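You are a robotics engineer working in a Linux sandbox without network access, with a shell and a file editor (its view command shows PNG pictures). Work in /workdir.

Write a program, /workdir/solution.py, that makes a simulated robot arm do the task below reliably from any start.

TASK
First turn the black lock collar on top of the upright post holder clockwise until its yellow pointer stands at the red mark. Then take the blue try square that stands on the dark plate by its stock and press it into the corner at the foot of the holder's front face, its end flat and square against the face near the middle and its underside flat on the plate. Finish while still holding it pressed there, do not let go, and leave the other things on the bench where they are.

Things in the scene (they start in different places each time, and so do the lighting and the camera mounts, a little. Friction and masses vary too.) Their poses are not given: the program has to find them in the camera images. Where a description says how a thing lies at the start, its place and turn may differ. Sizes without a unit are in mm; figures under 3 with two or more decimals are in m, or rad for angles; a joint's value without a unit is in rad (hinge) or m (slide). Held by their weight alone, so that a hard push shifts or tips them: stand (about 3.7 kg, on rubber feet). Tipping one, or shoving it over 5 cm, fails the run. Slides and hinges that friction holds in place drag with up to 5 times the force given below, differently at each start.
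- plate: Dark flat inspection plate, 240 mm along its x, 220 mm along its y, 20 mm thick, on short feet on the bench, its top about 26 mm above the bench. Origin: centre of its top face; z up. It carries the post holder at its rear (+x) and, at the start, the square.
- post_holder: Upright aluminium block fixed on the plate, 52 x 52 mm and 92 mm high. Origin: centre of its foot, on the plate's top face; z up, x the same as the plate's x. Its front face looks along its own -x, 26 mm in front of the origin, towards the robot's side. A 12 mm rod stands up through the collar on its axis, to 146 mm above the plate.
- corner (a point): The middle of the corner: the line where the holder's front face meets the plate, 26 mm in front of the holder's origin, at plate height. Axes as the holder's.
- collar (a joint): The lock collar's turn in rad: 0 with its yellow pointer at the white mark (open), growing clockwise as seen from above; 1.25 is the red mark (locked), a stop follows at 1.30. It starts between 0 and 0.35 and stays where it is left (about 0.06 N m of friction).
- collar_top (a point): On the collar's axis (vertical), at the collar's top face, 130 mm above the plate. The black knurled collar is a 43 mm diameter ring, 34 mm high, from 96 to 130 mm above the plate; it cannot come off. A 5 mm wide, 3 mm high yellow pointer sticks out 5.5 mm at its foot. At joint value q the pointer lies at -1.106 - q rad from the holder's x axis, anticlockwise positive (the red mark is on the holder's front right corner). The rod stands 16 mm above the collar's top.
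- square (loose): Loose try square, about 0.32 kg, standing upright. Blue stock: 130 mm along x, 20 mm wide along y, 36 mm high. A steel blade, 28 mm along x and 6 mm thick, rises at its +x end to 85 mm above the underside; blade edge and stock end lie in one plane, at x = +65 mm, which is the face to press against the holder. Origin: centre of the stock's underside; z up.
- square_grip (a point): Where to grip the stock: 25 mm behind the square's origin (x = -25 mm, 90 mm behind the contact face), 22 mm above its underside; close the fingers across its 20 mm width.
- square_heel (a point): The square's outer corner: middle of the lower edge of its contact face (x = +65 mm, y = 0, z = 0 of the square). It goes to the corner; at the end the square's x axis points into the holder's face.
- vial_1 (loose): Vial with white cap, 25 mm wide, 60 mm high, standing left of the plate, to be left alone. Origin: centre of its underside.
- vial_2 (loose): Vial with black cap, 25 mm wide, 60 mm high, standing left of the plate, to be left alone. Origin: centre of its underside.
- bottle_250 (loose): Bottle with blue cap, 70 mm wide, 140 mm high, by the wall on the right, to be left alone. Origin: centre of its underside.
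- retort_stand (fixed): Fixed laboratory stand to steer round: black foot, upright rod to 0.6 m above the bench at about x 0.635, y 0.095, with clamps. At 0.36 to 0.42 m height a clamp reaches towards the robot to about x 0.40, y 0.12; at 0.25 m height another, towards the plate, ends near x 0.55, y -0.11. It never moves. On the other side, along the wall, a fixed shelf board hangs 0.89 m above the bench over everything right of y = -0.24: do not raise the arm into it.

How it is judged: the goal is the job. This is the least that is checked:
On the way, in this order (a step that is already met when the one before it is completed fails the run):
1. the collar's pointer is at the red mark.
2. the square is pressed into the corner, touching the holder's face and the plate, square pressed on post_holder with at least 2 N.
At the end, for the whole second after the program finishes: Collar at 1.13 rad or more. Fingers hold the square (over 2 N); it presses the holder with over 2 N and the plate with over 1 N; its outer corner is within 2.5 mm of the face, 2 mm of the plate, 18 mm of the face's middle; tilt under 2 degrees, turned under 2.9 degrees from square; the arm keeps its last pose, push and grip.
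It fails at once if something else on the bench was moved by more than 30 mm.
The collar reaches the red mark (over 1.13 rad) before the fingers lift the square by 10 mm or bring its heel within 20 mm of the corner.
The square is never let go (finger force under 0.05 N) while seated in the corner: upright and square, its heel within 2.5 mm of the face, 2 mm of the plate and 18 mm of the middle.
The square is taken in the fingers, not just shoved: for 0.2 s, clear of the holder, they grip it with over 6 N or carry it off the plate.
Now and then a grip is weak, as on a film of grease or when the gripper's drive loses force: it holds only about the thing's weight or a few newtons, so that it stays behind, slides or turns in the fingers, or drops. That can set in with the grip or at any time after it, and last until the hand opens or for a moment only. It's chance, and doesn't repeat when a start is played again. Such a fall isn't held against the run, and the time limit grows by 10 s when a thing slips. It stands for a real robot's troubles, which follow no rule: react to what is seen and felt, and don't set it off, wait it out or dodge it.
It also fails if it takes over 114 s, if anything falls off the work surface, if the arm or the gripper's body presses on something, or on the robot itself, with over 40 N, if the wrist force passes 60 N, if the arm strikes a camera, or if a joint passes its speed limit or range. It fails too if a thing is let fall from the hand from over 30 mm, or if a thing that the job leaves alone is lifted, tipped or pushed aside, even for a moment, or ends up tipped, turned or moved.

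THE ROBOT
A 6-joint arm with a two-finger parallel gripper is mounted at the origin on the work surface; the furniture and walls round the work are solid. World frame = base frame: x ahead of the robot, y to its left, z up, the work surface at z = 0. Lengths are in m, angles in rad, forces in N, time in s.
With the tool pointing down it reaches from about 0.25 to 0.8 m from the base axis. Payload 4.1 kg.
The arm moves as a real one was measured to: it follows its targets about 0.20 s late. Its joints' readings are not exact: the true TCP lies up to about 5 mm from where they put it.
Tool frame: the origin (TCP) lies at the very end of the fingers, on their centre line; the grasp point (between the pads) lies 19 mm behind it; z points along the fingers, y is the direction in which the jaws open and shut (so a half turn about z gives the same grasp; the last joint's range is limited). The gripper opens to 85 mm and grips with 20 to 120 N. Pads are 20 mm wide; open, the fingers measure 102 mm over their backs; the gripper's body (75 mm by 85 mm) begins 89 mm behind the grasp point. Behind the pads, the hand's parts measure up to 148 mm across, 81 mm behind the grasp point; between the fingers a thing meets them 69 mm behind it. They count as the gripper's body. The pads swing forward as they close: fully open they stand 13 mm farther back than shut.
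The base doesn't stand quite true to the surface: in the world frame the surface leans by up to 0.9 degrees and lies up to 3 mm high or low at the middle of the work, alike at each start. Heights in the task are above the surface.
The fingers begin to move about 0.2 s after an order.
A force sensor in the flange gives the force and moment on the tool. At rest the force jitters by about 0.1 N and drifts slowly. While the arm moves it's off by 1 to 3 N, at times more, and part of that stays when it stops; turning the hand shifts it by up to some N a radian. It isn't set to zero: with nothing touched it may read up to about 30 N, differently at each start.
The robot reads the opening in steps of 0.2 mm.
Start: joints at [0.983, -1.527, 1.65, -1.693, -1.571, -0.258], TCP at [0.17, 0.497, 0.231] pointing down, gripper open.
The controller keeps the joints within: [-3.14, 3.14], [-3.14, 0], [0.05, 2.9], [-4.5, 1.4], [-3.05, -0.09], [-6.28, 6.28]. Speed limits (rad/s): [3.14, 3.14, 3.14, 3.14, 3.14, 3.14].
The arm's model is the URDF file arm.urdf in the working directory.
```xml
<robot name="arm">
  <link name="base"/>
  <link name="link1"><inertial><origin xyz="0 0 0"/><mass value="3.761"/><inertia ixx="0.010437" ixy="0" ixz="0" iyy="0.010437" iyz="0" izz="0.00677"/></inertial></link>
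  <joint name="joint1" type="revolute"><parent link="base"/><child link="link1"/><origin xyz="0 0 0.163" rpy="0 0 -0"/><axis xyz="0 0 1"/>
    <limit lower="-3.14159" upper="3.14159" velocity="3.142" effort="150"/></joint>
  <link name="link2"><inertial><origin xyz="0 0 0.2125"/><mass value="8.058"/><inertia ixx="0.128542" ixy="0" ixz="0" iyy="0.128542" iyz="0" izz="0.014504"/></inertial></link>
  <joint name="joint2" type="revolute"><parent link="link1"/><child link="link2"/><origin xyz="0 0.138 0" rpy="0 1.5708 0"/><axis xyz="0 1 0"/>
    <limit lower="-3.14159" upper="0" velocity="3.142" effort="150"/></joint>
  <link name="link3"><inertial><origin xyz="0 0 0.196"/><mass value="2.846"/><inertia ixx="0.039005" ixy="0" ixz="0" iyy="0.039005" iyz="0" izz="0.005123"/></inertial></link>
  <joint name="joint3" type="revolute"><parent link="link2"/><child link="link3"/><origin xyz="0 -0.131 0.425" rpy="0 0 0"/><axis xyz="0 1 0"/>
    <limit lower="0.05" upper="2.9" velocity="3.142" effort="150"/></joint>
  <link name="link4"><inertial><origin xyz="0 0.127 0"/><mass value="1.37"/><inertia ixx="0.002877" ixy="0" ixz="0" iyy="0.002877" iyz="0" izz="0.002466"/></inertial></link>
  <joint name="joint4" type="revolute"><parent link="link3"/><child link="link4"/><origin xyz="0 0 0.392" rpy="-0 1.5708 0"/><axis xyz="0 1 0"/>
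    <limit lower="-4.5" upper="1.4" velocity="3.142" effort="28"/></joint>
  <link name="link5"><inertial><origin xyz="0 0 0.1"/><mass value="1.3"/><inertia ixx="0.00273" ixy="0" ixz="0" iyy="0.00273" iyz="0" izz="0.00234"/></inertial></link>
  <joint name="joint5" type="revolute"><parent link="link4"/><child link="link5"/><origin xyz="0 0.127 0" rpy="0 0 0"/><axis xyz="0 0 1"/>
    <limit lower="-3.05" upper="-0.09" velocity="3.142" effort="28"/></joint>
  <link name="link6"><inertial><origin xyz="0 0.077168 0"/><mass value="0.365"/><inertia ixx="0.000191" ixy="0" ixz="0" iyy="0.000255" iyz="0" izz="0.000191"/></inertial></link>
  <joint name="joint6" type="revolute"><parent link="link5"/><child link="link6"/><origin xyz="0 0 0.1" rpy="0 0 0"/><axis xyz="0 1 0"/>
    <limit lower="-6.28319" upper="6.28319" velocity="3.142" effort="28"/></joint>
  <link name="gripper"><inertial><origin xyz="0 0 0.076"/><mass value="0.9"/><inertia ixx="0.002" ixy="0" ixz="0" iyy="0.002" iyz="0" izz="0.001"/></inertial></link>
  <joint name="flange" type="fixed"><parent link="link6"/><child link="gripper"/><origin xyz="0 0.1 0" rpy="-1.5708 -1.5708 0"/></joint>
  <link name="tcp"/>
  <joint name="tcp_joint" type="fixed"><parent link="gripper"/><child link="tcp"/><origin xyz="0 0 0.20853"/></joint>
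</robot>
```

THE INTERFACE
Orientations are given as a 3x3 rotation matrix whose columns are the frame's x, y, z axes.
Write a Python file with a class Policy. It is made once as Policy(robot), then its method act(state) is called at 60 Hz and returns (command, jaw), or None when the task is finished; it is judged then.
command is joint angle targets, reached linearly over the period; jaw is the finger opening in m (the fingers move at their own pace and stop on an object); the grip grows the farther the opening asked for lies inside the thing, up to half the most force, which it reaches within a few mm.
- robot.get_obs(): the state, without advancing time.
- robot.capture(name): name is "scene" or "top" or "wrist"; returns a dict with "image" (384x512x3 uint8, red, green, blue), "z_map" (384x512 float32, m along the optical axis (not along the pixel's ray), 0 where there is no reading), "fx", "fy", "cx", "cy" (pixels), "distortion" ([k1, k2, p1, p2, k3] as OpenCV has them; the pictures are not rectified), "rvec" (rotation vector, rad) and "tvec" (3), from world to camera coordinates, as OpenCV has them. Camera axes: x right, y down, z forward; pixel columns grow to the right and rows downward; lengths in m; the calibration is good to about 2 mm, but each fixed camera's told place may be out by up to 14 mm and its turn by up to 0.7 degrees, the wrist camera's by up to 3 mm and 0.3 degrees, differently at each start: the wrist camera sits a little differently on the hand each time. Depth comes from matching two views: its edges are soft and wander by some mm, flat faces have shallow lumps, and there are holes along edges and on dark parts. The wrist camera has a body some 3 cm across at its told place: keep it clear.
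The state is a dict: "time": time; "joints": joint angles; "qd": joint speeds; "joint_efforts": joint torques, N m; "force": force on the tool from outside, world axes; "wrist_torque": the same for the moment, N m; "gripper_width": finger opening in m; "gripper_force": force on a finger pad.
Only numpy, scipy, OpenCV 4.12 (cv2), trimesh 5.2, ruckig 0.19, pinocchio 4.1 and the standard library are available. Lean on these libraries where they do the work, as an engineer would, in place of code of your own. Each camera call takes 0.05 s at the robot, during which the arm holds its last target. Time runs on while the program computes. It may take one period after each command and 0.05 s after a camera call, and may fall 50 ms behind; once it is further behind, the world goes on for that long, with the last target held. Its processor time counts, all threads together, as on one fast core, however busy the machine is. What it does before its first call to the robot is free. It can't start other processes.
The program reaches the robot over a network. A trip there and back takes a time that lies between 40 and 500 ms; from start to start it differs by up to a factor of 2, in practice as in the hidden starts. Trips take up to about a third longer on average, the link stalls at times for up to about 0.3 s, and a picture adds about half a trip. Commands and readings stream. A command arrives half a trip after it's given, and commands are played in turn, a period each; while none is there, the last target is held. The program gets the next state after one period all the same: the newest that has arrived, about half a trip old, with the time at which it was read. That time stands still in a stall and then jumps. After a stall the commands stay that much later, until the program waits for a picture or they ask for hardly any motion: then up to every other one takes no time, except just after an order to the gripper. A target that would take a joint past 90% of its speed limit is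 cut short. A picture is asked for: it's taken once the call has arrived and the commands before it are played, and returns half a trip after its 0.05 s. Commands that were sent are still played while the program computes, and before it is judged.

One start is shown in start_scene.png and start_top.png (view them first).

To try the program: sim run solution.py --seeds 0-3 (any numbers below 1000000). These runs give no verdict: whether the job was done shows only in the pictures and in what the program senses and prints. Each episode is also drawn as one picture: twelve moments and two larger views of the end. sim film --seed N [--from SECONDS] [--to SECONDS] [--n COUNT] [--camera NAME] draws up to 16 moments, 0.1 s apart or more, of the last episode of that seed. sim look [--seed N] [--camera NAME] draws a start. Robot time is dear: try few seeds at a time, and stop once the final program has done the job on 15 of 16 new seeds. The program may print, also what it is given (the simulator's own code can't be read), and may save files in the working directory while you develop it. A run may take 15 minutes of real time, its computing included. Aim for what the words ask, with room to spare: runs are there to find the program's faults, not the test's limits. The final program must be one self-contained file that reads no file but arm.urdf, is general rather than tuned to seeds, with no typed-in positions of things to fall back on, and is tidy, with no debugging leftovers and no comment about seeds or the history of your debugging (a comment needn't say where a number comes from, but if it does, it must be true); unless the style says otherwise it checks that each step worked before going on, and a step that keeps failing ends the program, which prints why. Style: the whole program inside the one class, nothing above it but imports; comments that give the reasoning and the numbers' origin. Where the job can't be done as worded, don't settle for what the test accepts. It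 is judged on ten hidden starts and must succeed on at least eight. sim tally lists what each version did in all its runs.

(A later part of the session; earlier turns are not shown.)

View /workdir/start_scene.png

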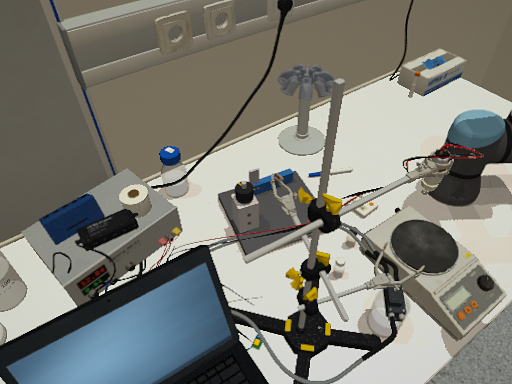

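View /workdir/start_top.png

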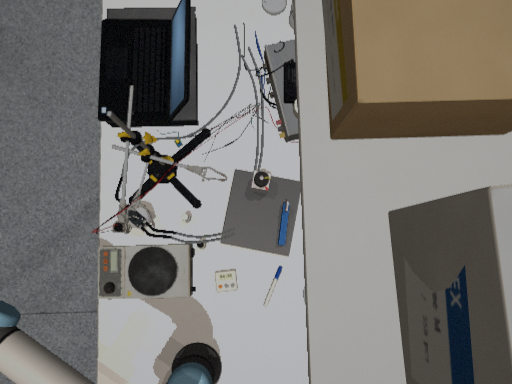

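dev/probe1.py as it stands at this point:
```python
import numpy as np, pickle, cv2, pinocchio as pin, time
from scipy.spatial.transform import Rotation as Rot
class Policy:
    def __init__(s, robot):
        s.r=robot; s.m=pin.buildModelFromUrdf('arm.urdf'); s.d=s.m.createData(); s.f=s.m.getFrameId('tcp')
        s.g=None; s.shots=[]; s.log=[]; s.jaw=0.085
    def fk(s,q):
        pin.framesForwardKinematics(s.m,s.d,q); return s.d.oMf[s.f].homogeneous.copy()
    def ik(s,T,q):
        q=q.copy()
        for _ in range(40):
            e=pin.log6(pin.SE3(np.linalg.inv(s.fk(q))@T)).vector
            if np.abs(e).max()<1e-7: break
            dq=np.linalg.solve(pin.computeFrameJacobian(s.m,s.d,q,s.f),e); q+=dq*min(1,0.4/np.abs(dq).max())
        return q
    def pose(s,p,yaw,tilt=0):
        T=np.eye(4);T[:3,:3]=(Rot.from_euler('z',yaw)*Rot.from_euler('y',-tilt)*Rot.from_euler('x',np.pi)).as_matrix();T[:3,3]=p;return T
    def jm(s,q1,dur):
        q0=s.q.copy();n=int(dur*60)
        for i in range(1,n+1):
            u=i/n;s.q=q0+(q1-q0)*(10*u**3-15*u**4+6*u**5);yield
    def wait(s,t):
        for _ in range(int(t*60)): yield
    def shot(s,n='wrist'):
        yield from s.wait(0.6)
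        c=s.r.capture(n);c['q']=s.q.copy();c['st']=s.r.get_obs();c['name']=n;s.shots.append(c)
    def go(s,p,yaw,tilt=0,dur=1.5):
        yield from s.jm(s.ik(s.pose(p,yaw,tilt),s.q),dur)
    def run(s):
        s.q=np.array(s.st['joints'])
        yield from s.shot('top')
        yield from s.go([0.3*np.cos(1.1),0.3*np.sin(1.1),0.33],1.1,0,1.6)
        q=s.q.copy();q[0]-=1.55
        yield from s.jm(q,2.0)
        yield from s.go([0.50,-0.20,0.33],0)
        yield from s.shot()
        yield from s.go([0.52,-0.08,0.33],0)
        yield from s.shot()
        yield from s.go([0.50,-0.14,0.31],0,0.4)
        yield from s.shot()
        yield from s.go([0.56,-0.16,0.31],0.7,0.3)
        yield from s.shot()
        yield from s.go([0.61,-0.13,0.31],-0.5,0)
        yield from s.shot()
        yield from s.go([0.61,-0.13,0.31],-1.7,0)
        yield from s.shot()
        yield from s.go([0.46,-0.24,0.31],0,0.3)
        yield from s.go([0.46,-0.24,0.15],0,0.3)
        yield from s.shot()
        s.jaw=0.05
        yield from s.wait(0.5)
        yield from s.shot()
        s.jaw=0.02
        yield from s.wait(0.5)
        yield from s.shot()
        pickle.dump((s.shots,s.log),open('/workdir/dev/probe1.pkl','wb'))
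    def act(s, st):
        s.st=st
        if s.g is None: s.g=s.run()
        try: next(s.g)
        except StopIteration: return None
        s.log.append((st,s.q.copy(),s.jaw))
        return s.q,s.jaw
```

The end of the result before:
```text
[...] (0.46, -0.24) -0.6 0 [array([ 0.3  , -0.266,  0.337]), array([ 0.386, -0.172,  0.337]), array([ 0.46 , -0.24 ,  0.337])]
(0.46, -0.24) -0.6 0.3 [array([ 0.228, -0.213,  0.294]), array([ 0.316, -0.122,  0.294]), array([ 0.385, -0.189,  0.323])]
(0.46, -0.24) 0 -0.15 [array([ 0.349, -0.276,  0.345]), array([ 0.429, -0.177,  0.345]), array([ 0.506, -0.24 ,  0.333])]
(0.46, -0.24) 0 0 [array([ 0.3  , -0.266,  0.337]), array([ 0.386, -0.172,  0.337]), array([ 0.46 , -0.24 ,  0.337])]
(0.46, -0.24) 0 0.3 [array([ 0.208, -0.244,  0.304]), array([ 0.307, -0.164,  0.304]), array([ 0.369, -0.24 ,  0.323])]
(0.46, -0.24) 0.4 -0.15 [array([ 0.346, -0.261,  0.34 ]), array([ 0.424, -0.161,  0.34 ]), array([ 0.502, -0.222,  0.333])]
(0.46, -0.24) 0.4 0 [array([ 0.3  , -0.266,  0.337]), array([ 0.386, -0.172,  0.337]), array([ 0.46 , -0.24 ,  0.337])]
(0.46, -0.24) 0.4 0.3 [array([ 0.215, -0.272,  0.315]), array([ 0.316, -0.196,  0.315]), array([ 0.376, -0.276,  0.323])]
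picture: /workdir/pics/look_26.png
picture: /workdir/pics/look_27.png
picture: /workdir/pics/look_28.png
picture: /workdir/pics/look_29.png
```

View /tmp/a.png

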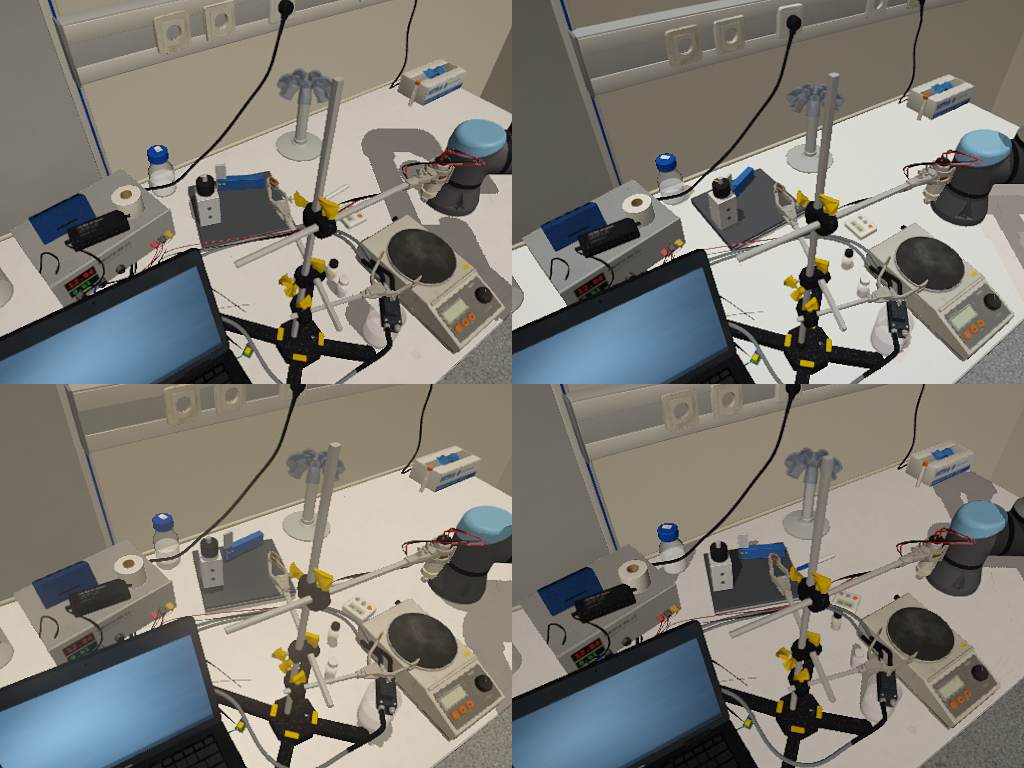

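```bash
cd /workdir && cat > solution.py <<'E'
import cv2
import numpy as np
import pinocchio as pin
from ruckig import InputParameter, Ruckig, Trajectory
from scipy.ndimage import gaussian_filter1d
from scipy.spatial.transform import Rotation


class Policy:
    """Lock the holder's collar, then press the try square into the corner and hold it."""

    PERIOD = 1 / 60

    PLATE_TOP = 0.026
    FACE_X = -0.026
    COLLAR_TOP, COLLAR_WIDTH = 0.130, 0.043
    ROD_TOP, ROD_RADIUS = 0.146, 0.006
    POINTER_AT_ZERO, LOCKED = -1.106, 1.25
    STOCK_WIDTH, STOCK_TOP, BLADE_TOP = 0.020, 0.036, 0.085
    HEEL_X, BLADE_BACK_X, GRIP_X = 0.065, 0.037, -0.025
    PAD_CENTRE = 0.019

    CLAMP = np.linspace([0.635, 0.095, 0.25], [0.55, -0.11, 0.25], 30)
    CLAMP_RADIUS = 0.020
    HAND = [([0, 0, -0.030], [0.015, 0.051, 0.030]),
            ([0, 0, -0.088], [0.020, 0.074, 0.037]),
            ([0, 0, -0.208], [0.040, 0.043, 0.100])]
    HIGH = 0.31
    SWING_RADIUS = 0.30

    COLLAR_GRIP_Z = 0.124
    STOCK_GRIP_Z = 0.027
    HOVER = 0.07
    LIFT = 0.008
    STAND_OFF = 0.012

    def __init__(self, robot):
        self.robot = robot
        self.model = pin.buildModelFromUrdf("arm.urdf")
        self.data = self.model.createData()
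        self.tcp = self.model.getFrameId("tcp")
        self.state = None
        self.joints = None
        self.pose = None
        self.jaw = 0.085
        self.holder = None
        self.camera = None
        self.camera_shift = np.zeros(3)
        self.pixel_rays = {}
        self.steps = self.job()

    def act(self, state):
        self.state = state
        try:
            next(self.steps)
        except StopIteration:
            return None
        except RuntimeError as reason:
            print(f"Stopped: {reason}")
            return None
        return self.joints, self.jaw

    # ------------------------------------------------------------------ the job

    def job(self):
        self.joints = np.array(self.state["joints"])
        self.pose = self.forward(self.joints)
        yield from self.survey()
        yield from self.lock_collar()
        yield from self.seat_square()

    def survey(self):
        plate = self.find_plate(self.picture("top"))
        start = np.arctan2(self.pose.translation[1], self.pose.translation[0])
        down = self.hand([0, 0, 0], 0).rotation
        tucked = pin.SE3(down, np.array([self.SWING_RADIUS, 0, self.HIGH + 0.02]))
        yield from self.move(self.frame([0, 0, 0], start) * tucked)
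        yield from self.swing(pin.SE3.Identity(), np.arctan2(plate[1], plate[0]) - start, 1.1)
        yield from self.move(pin.SE3(down, np.array([*plate[:2], self.HIGH + 0.02])))
        view = yield from self.look()
        self.holder, _ = self.find_holder(view, plate)
        self.square = self.find_square(view, rough=True)

    def lock_collar(self):
        yaw, lean = self.plan_collar_grip()
        print('collar plan', yaw, lean)
        first, _ = yield from self.look_at_collar(yaw - 0.8)
        first_turn = self.pose.rotation.copy()
        second, angle = yield from self.look_at_collar(yaw + 0.8)
        shift = np.linalg.lstsq((self.pose.rotation - first_turn)[:2, :2],
                                (first.translation - second.translation)[:2], rcond=None)[0]
        self.camera_shift[:2] = shift
        self.holder.translation = second.translation + self.pose.rotation @ self.camera_shift
        print('shift', shift, 'angle', angle, self.holder.translation)
        for _ in range(3):
            turn = self.LOCKED - angle
            grip = self.holder * self.hand([0, 0, self.COLLAR_GRIP_Z], yaw + turn / 2, lean)
            self.jaw = self.COLLAR_WIDTH + 0.020
            yield from self.move(self.raised(grip))
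            yield from self.move(grip * self.frame([0, 0, -0.05]))
            yield from self.move(grip, 0.06)
            yield from self.settle()
            self.mark('collar close')
            if (yield from self.close(self.COLLAR_WIDTH)):
                self.mark('collar turn')
                yield from self.swing(self.holder, -turn, 0.5)
                yield from self.settle()
            self.mark('collar open')
            yield from self.open(self.COLLAR_WIDTH + 0.020)
            yield from self.move(self.raised(self.pose))
            self.holder, angle = yield from self.look_at_collar(yaw - 0.5)
            print('angle', angle, self.holder.translation)
            if angle > self.LOCKED - 0.06:
                return
        raise RuntimeError(f"the collar stays at {angle:.2f} rad")

    def mark(self, text):
        print(f"{self.state['time']:.2f} {text}")

    def look_at_collar(self, yaw):
        pose = self.holder * self.hand([0, 0, self.HIGH], yaw)
        pose.translation -= pose.rotation[:, :2] @ self.camera.translation[:2]
        yield from self.move(pose)
        view = yield from self.look()
        return self.find_holder(view, self.holder.translation)

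    def seat_square(self):
        lean = self.plan_square_grip()
        print('square plan', lean)
        hover = self.square_grip(self.square, lean) * self.frame([0, 0, -self.HOVER])
        self.jaw = self.STOCK_WIDTH + 0.030
        yield from self.move(self.raised(hover))
        yield from self.move(hover)
        square = self.find_square((yield from self.look()))
        self.show(square)
        yield from self.move(self.square_grip(square, lean), 0.08)
        yield from self.settle()
        self.mark('square close')
        ok = yield from self.close(self.STOCK_WIDTH)
        self.show(self.find_square((yield from self.look())))
        yield from self.shift([0, 0, self.LIFT], 0.03)
        square = self.find_square((yield from self.look()))
        self.show(square)
        in_hand = self.pose.actInv(self.holder * square)
        staged = self.frame([self.FACE_X - self.STAND_OFF - self.HEEL_X, 0, self.LIFT])
        yield from self.move(self.holder * staged * in_hand.inverse(), 0.08)
        square = self.find_square((yield from self.look()))
        self.show(square)
        yield from self.shift([0.007, 0, 0.002 - square.translation[2]], 0.02)
        yield from self.settle()
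        self.zero = yield from self.mean_force()
        self.mark('down')
        for d, f, n in (([0, 0, -1], 5, 0.005), ([1, 0, 0], 9, 0.009)):
            d = np.array(d, float)
            for _ in range(int(n / 0.001 * 60)):
                self.command(pin.SE3(self.pose.rotation, self.pose.translation + self.holder.rotation @ d * 0.001 / 60))
                yield
                if -(self.state['force'] - self.zero) @ self.holder.rotation @ d > f:
                    break
            self.mark('touched')
            yield from self.wait(2)
        self.show(self.find_square((yield from self.look())))

    def show(self, square):
        print(f"{self.state['time']:.2f} square", np.round(square.translation * 1000, 1),
              np.round(np.degrees(pin.rpy.matrixToRpy(square.rotation)), 2), 'in hand', np.round(self.pose.actInv(self.holder * square).translation * 1000, 1))

    # ----------------------------------------------------------------- planning

    @staticmethod
    def frame(position, yaw=0.0, pitch=0.0):
        return pin.SE3(pin.rpy.rpyToMatrix(0.0, pitch, yaw), np.array(position, float))

    def hand(self, grasp_point, yaw, lean=0.0):
        pads = pin.SE3(pin.rpy.rpyToMatrix(np.pi, lean, yaw), np.array(grasp_point, float))
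        return pads * self.frame([0, 0, self.PAD_CENTRE])

    def square_grip(self, square, lean):
        yaw = pin.rpy.matrixToRpy(square.rotation)[2]
        flat = self.frame([*square.translation[:2], 0], yaw)
        return self.holder * flat * self.hand([self.GRIP_X, 0, self.STOCK_GRIP_Z], 0, lean)

    def raised(self, pose):
        rise = (self.HIGH - pose.translation[2]) / -pose.rotation[2, 2]
        return pose * self.frame([0, 0, -rise])

    def clearance(self, pose, withdrawal=0.0):
        camera = ((self.camera.translation * [0.75, 1, 1]),
                  [0.25 * self.camera.translation[0] + 0.02, 0.02, 0.02])
        clamp = (self.CLAMP - pose.translation) @ pose.rotation
        gaps = []
        for centre, half in [*self.HAND, camera]:
            swept = np.array([0, 0, withdrawal / 2])
            outside = np.maximum(np.abs(clamp - centre + swept) - half - swept, 0)
            gaps.append(np.linalg.norm(outside, axis=1).min())
        return min(gaps) - self.CLAMP_RADIUS

    def plan_collar_grip(self):
        def room(yaw, lean):
            return min(self.clearance(self.holder * self.hand([0, 0, self.COLLAR_GRIP_Z], yaw + part, lean), 0.2)
                       for part in np.linspace(-0.65, 0.65, 5))
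        for lean in np.arange(0, 0.55, 0.1):
            gap, yaw = max((room(yaw, lean), yaw) for yaw in np.linspace(-1.5, -0.3, 5))
            if gap > 0.015:
                return yaw, lean
        raise RuntimeError("no grip on the collar clears the clamp")

    def plan_square_grip(self):
        seated = self.frame([self.FACE_X - self.HEEL_X, 0, 0])
        for lean in -np.arange(0, 0.55, 0.1):
            if min(self.clearance(self.square_grip(self.square, lean), 0.3),
                   self.clearance(self.square_grip(seated, lean), self.HOVER)) > 0.015:
                return lean
        raise RuntimeError("no grip on the square clears the clamp")

    # ------------------------------------------------------------------- motion

    def forward(self, joints):
        pin.framesForwardKinematics(self.model, self.data, joints)
        return self.data.oMf[self.tcp].copy()

    def command(self, pose):
        joints = self.joints.copy()
        for _ in range(10):
            error = pin.log6(self.forward(joints).actInv(pose)).vector
            if np.abs(error).max() < 1e-7:
                self.joints, self.pose = joints, pose
                return
            jacobian = pin.computeFrameJacobian(self.model, self.data, joints, self.tcp)
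            joints += np.linalg.solve(jacobian, error)
        raise RuntimeError("a pose is out of the arm's reach")

    def progress(self, length, speed, angle, turn_rate):
        limits = InputParameter(1)
        limits.current_position, limits.target_position = [0.0], [1.0]
        limits.max_velocity = [1 / max(length / speed, angle / turn_rate, 0.01)]
        limits.max_acceleration = [1 / max(length / 0.7, angle / 3.0, 0.01)]
        limits.max_jerk = [6 * limits.max_acceleration[0]]
        profile = Trajectory(1)
        Ruckig(1).calculate(limits, profile)
        count = int(profile.duration / self.PERIOD) + 1
        return [profile.at_time(t)[0][0] for t in np.linspace(0, profile.duration, count + 1)[1:]]

    def move(self, goal, speed=0.3):
        start = self.pose
        way = goal.translation - start.translation
        turn = pin.log3(start.rotation.T @ goal.rotation)
        for s in self.progress(np.linalg.norm(way), speed, np.linalg.norm(turn), 1.4):
            self.command(pin.SE3(start.rotation @ pin.exp3(s * turn), start.translation + s * way))
            yield

    def shift(self, way, speed):
        yield from self.move(self.holder * self.frame(way) * self.holder.actInv(self.pose), speed)

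    def swing(self, pivot, angle, turn_rate):
        arm = pivot.actInv(self.pose)
        for s in self.progress(abs(angle) * np.hypot(*arm.translation[:2]), 0.35, abs(angle), turn_rate):
            self.command(pivot * self.frame([0, 0, 0], s * angle) * arm)
            yield

    def wait(self, seconds):
        end = self.state["time"] + seconds
        while self.state["time"] < end:
            yield

    def settle(self):
        end = self.state["time"] + 1.2
        while self.state["time"] < end and np.abs(self.state["joints"] - self.joints).max() > 4e-4:
            yield
        yield from self.wait(0.1)

    def mean_force(self):
        readings = []
        for _ in self.wait(0.2):
            readings.append(self.state["force"])
            yield
        return np.mean(readings, axis=0)

    def close(self, width):
        for self.jaw in np.linspace(self.jaw, width - 0.010, 80):
            yield
        yield from self.wait(1.2)
        print('grip', self.state["gripper_width"], self.state["gripper_force"])
        return abs(self.state["gripper_width"] - width) < 0.004 and self.state["gripper_force"] > 15

    def open(self, width):
        self.jaw = width
        end = self.state["time"] + 2.5
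        while self.state["gripper_width"] < width - 0.002:
            if self.state["time"] > end:
                raise RuntimeError("the fingers do not open")
            yield

    # --------------------------------------------------------------- perception

    def look(self):
        yield from self.settle()
        return self.picture("wrist")

    def picture(self, name):
        shot = self.robot.capture(name)
        rows, columns = shot["z_map"].shape
        if name not in self.pixel_rays:
            matrix = np.array([[shot["fx"], 0, shot["cx"]], [0, shot["fy"], shot["cy"]], [0, 0, 1]])
            pixels = np.dstack(np.meshgrid(np.arange(columns), np.arange(rows))).astype(np.float32)
            flat = cv2.undistortPoints(pixels.reshape(-1, 1, 2), matrix, np.array(shot["distortion"]))
            self.pixel_rays[name] = np.dstack([flat.reshape(rows, columns, 2), np.ones((rows, columns))])
        camera = pin.SE3(Rotation.from_rotvec(shot["rvec"]).as_matrix(), np.array(shot["tvec"])).inverse()
        if name == "wrist":
            if self.camera is None:
                self.camera = self.pose.actInv(camera)
            camera.translation += self.pose.rotation @ self.camera_shift
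        return {"image": shot["image"], "camera": camera, "rays": self.pixel_rays[name],
                "depth": np.where(shot["z_map"] > 0, shot["z_map"], np.nan)}

    @staticmethod
    def unproject(view, frame):
        camera = frame.actInv(view["camera"])
        rays = view["rays"] @ camera.rotation.T
        return camera.translation, rays, camera.translation + rays * view["depth"][..., None]

    @staticmethod
    def on_level(eye, rays, height):
        return eye[:2] + rays[..., :2] * ((height - eye[2]) / rays[..., 2])[..., None]

    @staticmethod
    def largest_patch(mask, what, least, opening=1):
        disc = cv2.getStructuringElement(cv2.MORPH_ELLIPSE, (opening, opening))
        mask = cv2.morphologyEx(mask.astype(np.uint8), cv2.MORPH_CLOSE, np.ones((3, 3), np.uint8))
        count, labels, stats, _ = cv2.connectedComponentsWithStats(cv2.morphologyEx(mask, cv2.MORPH_OPEN, disc))
        areas = stats[1:, cv2.CC_STAT_AREA]
        if count < 2 or areas.max() < least:
            raise RuntimeError(f"{what} is not seen")
        return labels == 1 + areas.argmax()

    @staticmethod
    def fit_plane(points, bands):
        if len(points) < 1000:
            raise RuntimeError("too little of a flat surface is seen")
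        points = points[::len(points) // 4000 + 1]
        design = np.c_[points[:, :2], np.ones(len(points))]
        plane = np.array([0, 0, np.median(points[:, 2])])
        for band in bands:
            near = np.abs(points[:, 2] - design @ plane) < band
            plane = np.linalg.lstsq(design[near], points[near, 2], rcond=None)[0]
        return plane

    def find_plate(self, view):
        _, _, points = self.unproject(view, pin.SE3.Identity())
        reach = np.linalg.norm(points[..., :2], axis=-1)
        low = (reach > 0.15) & (reach < 0.85) & (np.abs(points[..., 2]) < 0.06)
        bench = self.fit_plane(points[low], (0.015, 0.010, 0.007, 0.007))
        height = points[..., 2] - points[..., :2] @ bench[:2] - bench[2]
        plate = self.largest_patch(low & (np.abs(height - self.PLATE_TOP) < 0.012), "the plate", 1000, 15)
        return np.nanmedian(points[plate], axis=0)

    def find_holder(self, view, guess):
        _, _, points = self.unproject(view, self.frame(guess))
        near = np.linalg.norm(points[..., :2], axis=-1) < 0.26
        band = points[near & (np.abs(points[..., 2]) < 0.04), 2]
        level = self.plate_level(band)
        plate = self.largest_patch(near & (np.abs(points[..., 2] - level) < 0.007), "the plate", 8000, 15)
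        plane = self.fit_plane(points[plate & near], (0.005, 0.003, 0.002))
        top = self.frame(guess + [0, 0, plane[2]]) * pin.SE3(pin.exp3(np.array([plane[1], -plane[0], 0])), np.zeros(3))
        eye, rays, points = self.unproject(view, top)
        height = points[..., 2]

        ring = np.ones((9, 9), np.uint8)
        rim = (plate & ~cv2.erode(plate.astype(np.uint8), np.ones((3, 3), np.uint8)).astype(bool)
               & cv2.dilate((height < -0.018).astype(np.uint8), ring).astype(bool))
        yaw = self.edge_direction(self.on_level(eye, rays[rim], 0))

        collar = self.largest_patch((np.linalg.norm(points[..., :2], axis=-1) < 0.17)
                                    & (np.abs(height - self.COLLAR_TOP - 0.006) < 0.014), "the collar", 800, 9)
        axis = self.on_level(eye, rays[collar], self.COLLAR_TOP).mean(axis=0)
        spots = self.on_level(eye, rays, self.ROD_TOP)
        blue = view["image"][..., 2]
        inner = np.linalg.norm(spots - axis, axis=-1) < 0.014
        dark, bright = np.percentile(blue[inner], (40, 92))
        rod = self.largest_patch(inner & (blue > (dark + bright) / 2), "the rod", 80, 5)
        axis = spots[rod].mean(axis=0)
        holder = top * self.frame([*axis, 0], yaw)

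        spots = self.on_level(eye, rays, self.COLLAR_TOP) - axis
        hue, saturation, value = cv2.split(cv2.cvtColor(view["image"], cv2.COLOR_RGB2HSV))
        yellow = ((np.linalg.norm(spots, axis=-1) < 0.019) & (hue > 18) & (hue < 42) & (saturation > 120) & (value > 50))
        stripe = spots[self.largest_patch(yellow, "the pointer", 15)].mean(axis=0)
        angle = self.POINTER_AT_ZERO - (np.arctan2(stripe[1], stripe[0]) - yaw)
        return holder, angle

    def plate_level(self, heights):
        counts, edges = np.histogram(heights, 80, (-0.04, 0.04))
        counts = gaussian_filter1d(counts.astype(float), 2)
        step = round(self.PLATE_TOP / 0.001)
        return edges[step + np.argmax(counts[step:] * counts[:-step])]

    @staticmethod
    def edge_direction(rim):
        if len(rim) < 150:
            raise RuntimeError("too little of the plate's rim is seen")
        def sharpness(yaw):
            turned = rim @ pin.rpy.rpyToMatrix(0, 0, yaw)[:2, :2]
            bins = ((turned - turned.min(axis=0)) / 0.0005).astype(int) + 12
            return sum((gaussian_filter1d(np.bincount(b, minlength=b.max() + 12).astype(float), 3) ** 2).sum()
                       for b in bins.T)
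        rough = max(np.arange(-np.pi / 4, np.pi / 4, 0.02), key=sharpness)
        return max(rough + np.arange(-0.02, 0.02, 0.001), key=sharpness)

    def find_square(self, view, rough=False):
        eye, rays, points = self.unproject(view, self.holder)
        around = np.linalg.norm(points[..., :2], axis=-1) < 0.28
        plane = self.fit_plane(points[around & (np.abs(points[..., 2]) < 0.006)], (0.004, 0.002, 0.002))
        height = points[..., 2] - points[..., :2] @ plane[:2] - plane[2]
        hue, saturation, _ = cv2.split(cv2.cvtColor(view["image"], cv2.COLOR_RGB2HSV))
        blue = (hue > 98) & (hue < 122) & (saturation > 100)
        core = self.largest_patch(blue & around & (np.abs(height - 0.045) < 0.02), "the square", 500, 5) & around
        top = np.c_[points[core][:, :2], height[core]]
        *way, x, y = cv2.fitLine(top[:, :2].astype(np.float32), cv2.DIST_L2, 0, 0.01, 0.01).ravel()
        yaw = float(np.arctan(way[1] / way[0]))
        if rough:
            return self.frame([x, y, 0], yaw)

        axes = self.frame([0, 0, 0], yaw).rotation[:2, :2]
        local = (top[:, :2] - [x, y]) @ axes
        middle = np.abs(local[:, 1]) < 0.005
        run, rise, x0, z0 = cv2.fitLine(np.c_[local[middle, 0], top[middle, 2]].astype(np.float32),
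                                        cv2.DIST_WELSCH, 0.001, 1e-4, 1e-4).ravel()
        base = plane @ [x, y, 1]
        slope = rise / run
        face = self.frame([x, y, base + z0 - slope * x0], yaw, -np.arctan(slope + plane[:2] @ axes[:, 0]))
        eye, rays, _ = self.unproject(view, self.holder * face)
        outline = blue & cv2.dilate(core.astype(np.uint8), np.ones((9, 9), np.uint8)).astype(bool)
        spots = self.on_level(eye, rays[outline], 0)

        slices = np.floor(spots[:, 0] / 0.002)
        middles = []
        for index in np.unique(slices):
            across = spots[slices == index, 1]
            if abs(np.ptp(across) - self.STOCK_WIDTH) < 0.0025 and np.diff(np.sort(across)).max() < 0.002:
                middles.append([(index + 0.5) * 0.002, (across.min() + across.max()) / 2])
        if len(middles) < 15:
            raise RuntimeError("too little of the stock's top is seen")
        run, side, x0, y0 = cv2.fitLine(np.float32(middles), cv2.DIST_WELSCH, 0.0005, 1e-4, 1e-4).ravel()
        skew = side / run
        off_line = spots[:, 1] - y0 - skew * (spots[:, 0] - x0)
        blade = spots[np.abs(off_line) < 0.0015, 0].max()
        blade += max(eye[0] - blade, 0) * (self.BLADE_TOP - self.STOCK_TOP) / eye[2]
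        square = (face * self.frame([blade, y0 + skew * (blade - x0), 0], np.arctan(skew))
                  * self.frame([-self.BLADE_BACK_X, 0, -self.STOCK_TOP]))
        self.extent = (spots[:, 0].min() - blade + 0.037, spots[:, 0].max() - blade + 0.037, len(middles))
        position = square.translation - [0, 0, plane @ [*square.translation[:2], 1]]
        return self.frame(position, yaw + np.arctan(skew), -np.arctan(slope))
E
cat > /tmp/off1.py <<'E'
import sys,os,time;sys.path.insert(0,'/workdir');os.chdir('/workdir')
import pickle,numpy as np,pinocchio as pin
from solution import Policy
np.set_printoptions(precision=4,suppress=True,linewidth=150)
S,L=pickle.load(open('/workdir/dev/probe1.pkl','rb'))
class R:
    def capture(s,n): return s.c
r=R();p=Policy(r)
def view(i):
    r.c=S[i];p.pose=p.forward(S[i]['q']);return p.picture(S[i]['name'])
pl=p.find_plate(view(0));print(pl)
for i in range(1,7):
    t=time.process_time()
    try:
        v=view(i);h,a=p.find_holder(v,pl);print(i,h.translation,np.degrees(pin.rpy.matrixToRpy(h.rotation)),round(a,3),time.process_time()-t)
        p.holder=h;p.square=s=p.find_square(v,True);print('    ',s.translation,np.degrees(pin.rpy.matrixToRpy(s.rotation)))
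    except RuntimeError as e: print(i,e)
p.state={'time':0}
for i in (7,8,9):
    t=time.process_time();s=p.find_square(view(i));p.show(s);print(p.extent,time.process_time()-t)
t=time.process_time();print(p.plan_collar_grip(),p.plan_square_grip(),time.process_time()-t)
for x in (0.55,0.58,0.61,0.64):
  for y in (-0.13,-0.15,-0.18,-0.22,-0.28):
    out=[]
    for yaw in (-0.3,0.1):
        p.holder=p.frame([x,y,0.02],yaw);p.square=p.frame([-0.12,-0.095,0],0.2)
        for f in (p.plan_collar_grip,p.plan_square_grip):
            try: out.append(np.round(f(),2))
            except RuntimeError: out.append(None)
    print(x,y,*out)
E
OMP_NUM_THREADS=1 python /tmp/off1.py
```

```text
[ 0.4985 -0.1539  0.0172]
1 [ 0.6106 -0.1387  0.0189] [0.0098 0.6876 7.3684] 0.176 0.18276199599999998
     [-0.1281 -0.0914  0.    ] [ 0.     -0.      4.9742]
2 [ 0.6103 -0.1387  0.018 ] [-0.062   0.7841  7.4825] 0.207 0.1283555449999998
     [-0.1259 -0.0908  0.    ] [ 0.     -0.      5.4174]
3 [ 0.611  -0.1388  0.0174] [-0.0907  0.6828  7.1959] 0.16 0.1585626470000001
3 the square is not seen
4 [ 0.6113 -0.1405  0.0185] [-0.0438  0.6161  7.9411] 0.19 0.08820131000000009
     [-0.1207 -0.0886  0.    ] [ 0.     -0.      4.5651]
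5 [ 0.6114 -0.1382  0.0188] [0.0171 0.7265 7.3685] 0.208 0.11748351000000001
     [-0.129  -0.0911  0.    ] [ 0.     -0.      6.2683]
6 [ 0.6142 -0.138   0.0189] [0.0151 0.5766 6.8528] 0.179 0.11206040999999978
     [-0.129  -0.0925  0.    ] [ 0.     -0.      6.2505]
Traceback (most recent call last):
  File "/tmp/off1.py", line 20, in <module>
    t=time.process_time();s=p.find_square(view(i));p.show(s);print(p.extent,time.process_time()-t)
                            ~~~~~~~~~~~~~^^^^^^^^^
  File "/workdir/solution.py", line 448, in find_square
    square = (face * self.frame([blade, y0 + skew * (blade - x0), 0], np.arctan(skew))
                     ~~~~~~~~~~^^^^^^^^^^^^^^^^^^^^^^^^^^^^^^^^^^^^^^^^^^^^^^^^^^^^^^^
  File "/workdir/solution.py", line 172, in frame
    return pin.SE3(pin.rpy.rpyToMatrix(0.0, pitch, yaw), np.array(position, float))
                   ~~~~~~~~~~~~~~~~~~~^^^^^^^^^^^^^^^^^
Boost.Python.ArgumentError: Python argument types in
    None.rpyToMatrix(float, float, numpy.float32)
did not match C++ signature:
    rpyToMatrix(Eigen::MatrixBase<Eigen::Matrix<double, 3, 1, 0, 3, 1> > rpy)
    rpyToMatrix(double roll, double pitch, double yaw)
```

```bash
cd /workdir && python - <<'E'
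s=open('solution.py').read()
s=s.replace('''        ring = np.ones((9, 9), np.uint8)
        rim = (plate & ~cv2.erode(plate.astype(np.uint8), np.ones((3, 3), np.uint8)).astype(bool)
               & cv2.dilate((height < -0.018).astype(np.uint8), ring).astype(bool))
''','''        edges = cv2.Canny(cv2.cvtColor(view["image"], cv2.COLOR_RGB2GRAY), 60, 150, L2gradient=True) > 0
        rim = edges & self.grown(plate, 5) & self.grown(height < -0.018, 5)
''')
s=s.replace('''    @staticmethod
    def largest_patch''','''    @staticmethod
    def grown(mask, pixels):
        return cv2.dilate(mask.astype(np.uint8), np.ones((2 * pixels + 1,) * 2, np.uint8)) > 0

    @staticmethod
    def fit_line(points, scatter):
        """Robust straight line through 2D points, as its slope and its value at x = 0."""
        run, rise, x, y = cv2.fitLine(np.float32(points), cv2.DIST_HUBER, scatter, 1e-5, 1e-4).ravel().tolist()
        return rise / run, y - x * rise / run

    @staticmethod
    def largest_patch''')
a=s.index('        *way, x, y = cv2.fitLine(top'); b=s.index('        self.extent')
s=s[:a]+'''        x, y = top[:, :2].mean(axis=0)
        yaw = np.arctan(self.fit_line(top[:, :2], 0.02)[0])
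        if rough:
            return self.frame([x, y, 0], yaw)

        axes = self.frame([0, 0, 0], yaw).rotation[:2, :2]
        local = (top[:, :2] - [x, y]) @ axes
        middle = np.abs(local[:, 1]) < 0.005
        slope, level = self.fit_line(np.c_[local[middle, 0], top[middle, 2]], 0.0005)
        face = self.frame([x, y, plane @ [x, y, 1] + level], yaw, -np.arctan(slope + plane[:2] @ axes[:, 0]))
        eye, rays, _ = self.unproject(view, self.holder * face)
        spots = self.on_level(eye, rays[blue & self.grown(core, 4)], 0)

        slices = np.floor(spots[:, 0] / 0.002)
        middles = []
        for index in np.unique(slices):
            across = np.sort(spots[slices == index, 1])
            if abs(np.ptp(across) - self.STOCK_WIDTH) < 0.0025 and np.diff(across).max() < 0.002:
                middles.append([(index + 0.5) * 0.002, (across[0] + across[-1]) / 2])
        if len(middles) < 15:
            raise RuntimeError("too little of the stock's top is seen")
        skew, side = self.fit_line(middles, 0.0003)
        blade = spots[np.abs(spots[:, 1] - side - skew * spots[:, 0]) < 0.0015, 0].max()
        blade += max(eye[0] - blade, 0) * (self.BLADE_TOP - self.STOCK_TOP) / eye[2]
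        square = (face * self.frame([blade, side + skew * blade, 0], np.arctan(skew))
                  * self.frame([-self.BLADE_BACK_X, 0, -self.STOCK_TOP]))
'''+s[b:]
s=s.replace('''        stripe = spots[self.largest_patch(yellow, "the pointer", 15)].mean(axis=0)
''','''        stripe = spots[self.largest_patch(yellow, "the pointer", 15)]
        w = np.linalg.svd(stripe - stripe.mean(axis=0), full_matrices=False)[2][0]
        stripe = stripe.mean(axis=0)
        w *= np.sign(w @ stripe); print('pca angle', self.POINTER_AT_ZERO - (np.arctan2(w[1], w[0]) - yaw))
''')
open('solution.py','w').write(s)
E
OMP_NUM_THREADS=1 python /tmp/off1.py
```

```text
[ 0.4985 -0.1539  0.0172]
pca angle 0.21552898628036243
1 [ 0.6106 -0.1387  0.0189] [0.0091 0.6876 7.3111] 0.175 0.19723099600000005
     [-0.128  -0.0915  0.    ] [ 0.     -0.      5.6604]
pca angle 0.17415071317478836
2 [ 0.6103 -0.1387  0.018 ] [-0.0636  0.784   7.3679] 0.205 0.10108583199999999
     [-0.1257 -0.0911  0.    ] [ 0.     -0.      6.4998]
pca angle 0.18343901995000622
3 [ 0.611  -0.1388  0.0174] [-0.0886  0.683   7.3678] 0.163 0.10358387700000005
3 the square is not seen
pca angle 0.194544846297932
4 [ 0.6113 -0.1405  0.0185] [-0.0506  0.6156  7.3108] 0.179 0.10107566499999998
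     [-0.1198 -0.0899  0.    ] [ 0.     -0.      5.5835]
pca angle 0.18140660225924554
5 [ 0.6114 -0.1382  0.0188] [0.0156 0.7265 7.2539] 0.206 0.10382559499999999
     [-0.1288 -0.0914  0.    ] [ 0.     -0.      7.1477]
pca angle 0.16076174842041047
6 [ 0.6142 -0.138   0.0189] [0.0185 0.5765 7.1965] 0.185 0.1102242029999998
     [-0.1295 -0.0918  0.    ] [ 0.     -0.      6.2355]
0.00 square [-122.8  -93.    -0. ] [-0.   -0.22  3.31] in hand [  3.6   5.7 137.1]
(np.float64(-0.06482542861794571), np.float64(0.06432883316023158), 51) 0.03975057000000004
0.00 square [-122.9  -93.     0. ] [ 0.   -0.18  3.38] in hand [  3.6   5.7 137.1]
(np.float64(-0.06482256051075705), np.float64(0.06430754663953472), 51) 0.038463115999999964
0.00 square [-123.   -93.     0.1] [0.   0.   3.32] in hand [  3.5   5.7 137. ]
(np.float64(-0.055845185099239976), np.float64(0.06416072190910885), 37) 0.034472877999999874
(np.float64(-0.6000000000000001), np.float64(0.30000000000000004)) -0.4 0.007923950999999985
0.55 -0.13 None -0.1 None -0.1
0.55 -0.15 [-1.2  0.5] -0.1 [-1.5  0.5] -0.0
0.55 -0.18 [-1.2  0.3] -0.0 [-1.5  0.3] -0.0
0.55 -0.22 [-1.2  0. ] -0.0 [-1.5  0. ] -0.0
0.55 -0.28 [-1.2  0. ] -0.0 [-1.5  0. ] -0.0
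0.58 -0.13 None -0.2 None -0.2
0.58 -0.15 [-0.6  0.4] -0.3 [-1.2  0.5] -0.1
0.58 -0.18 [-0.9  0.2] -0.1 [-1.2  0.2] -0.0
0.58 -0.22 [-0.9  0. ] -0.0 [-1.5  0. ] -0.0
0.58 -0.28 [-1.2  0. ] -0.0 [-1.5  0. ] -0.0
0.61 -0.13 [-0.3  0.4] -0.4 [-0.6  0.4] -0.4
0.61 -0.15 [-0.3  0.3] -0.4 [-0.6  0.3] -0.2
0.61 -0.18 [-0.6  0.1] -0.2 [-0.9  0.1] -0.0
0.61 -0.22 [-0.9  0. ] -0.1 [-1.2  0. ] -0.0
0.61 -0.28 [-0.9  0. ] -0.0 [-1.2  0. ] -0.0
0.64 -0.13 [-0.3  0.1] None [-0.6  0.1] -0.5
0.64 -0.15 [-0.3  0. ] None [-0.6  0. ] -0.3
0.64 -0.18 [-0.3  0. ] None [-0.9  0. ] -0.1
0.64 -0.22 [-0.6  0. ] -0.3 [-0.9  0. ] -0.0
0.64 -0.28 [-0.9  0. ] -0.0 [-1.2  0. ] -0.0
```

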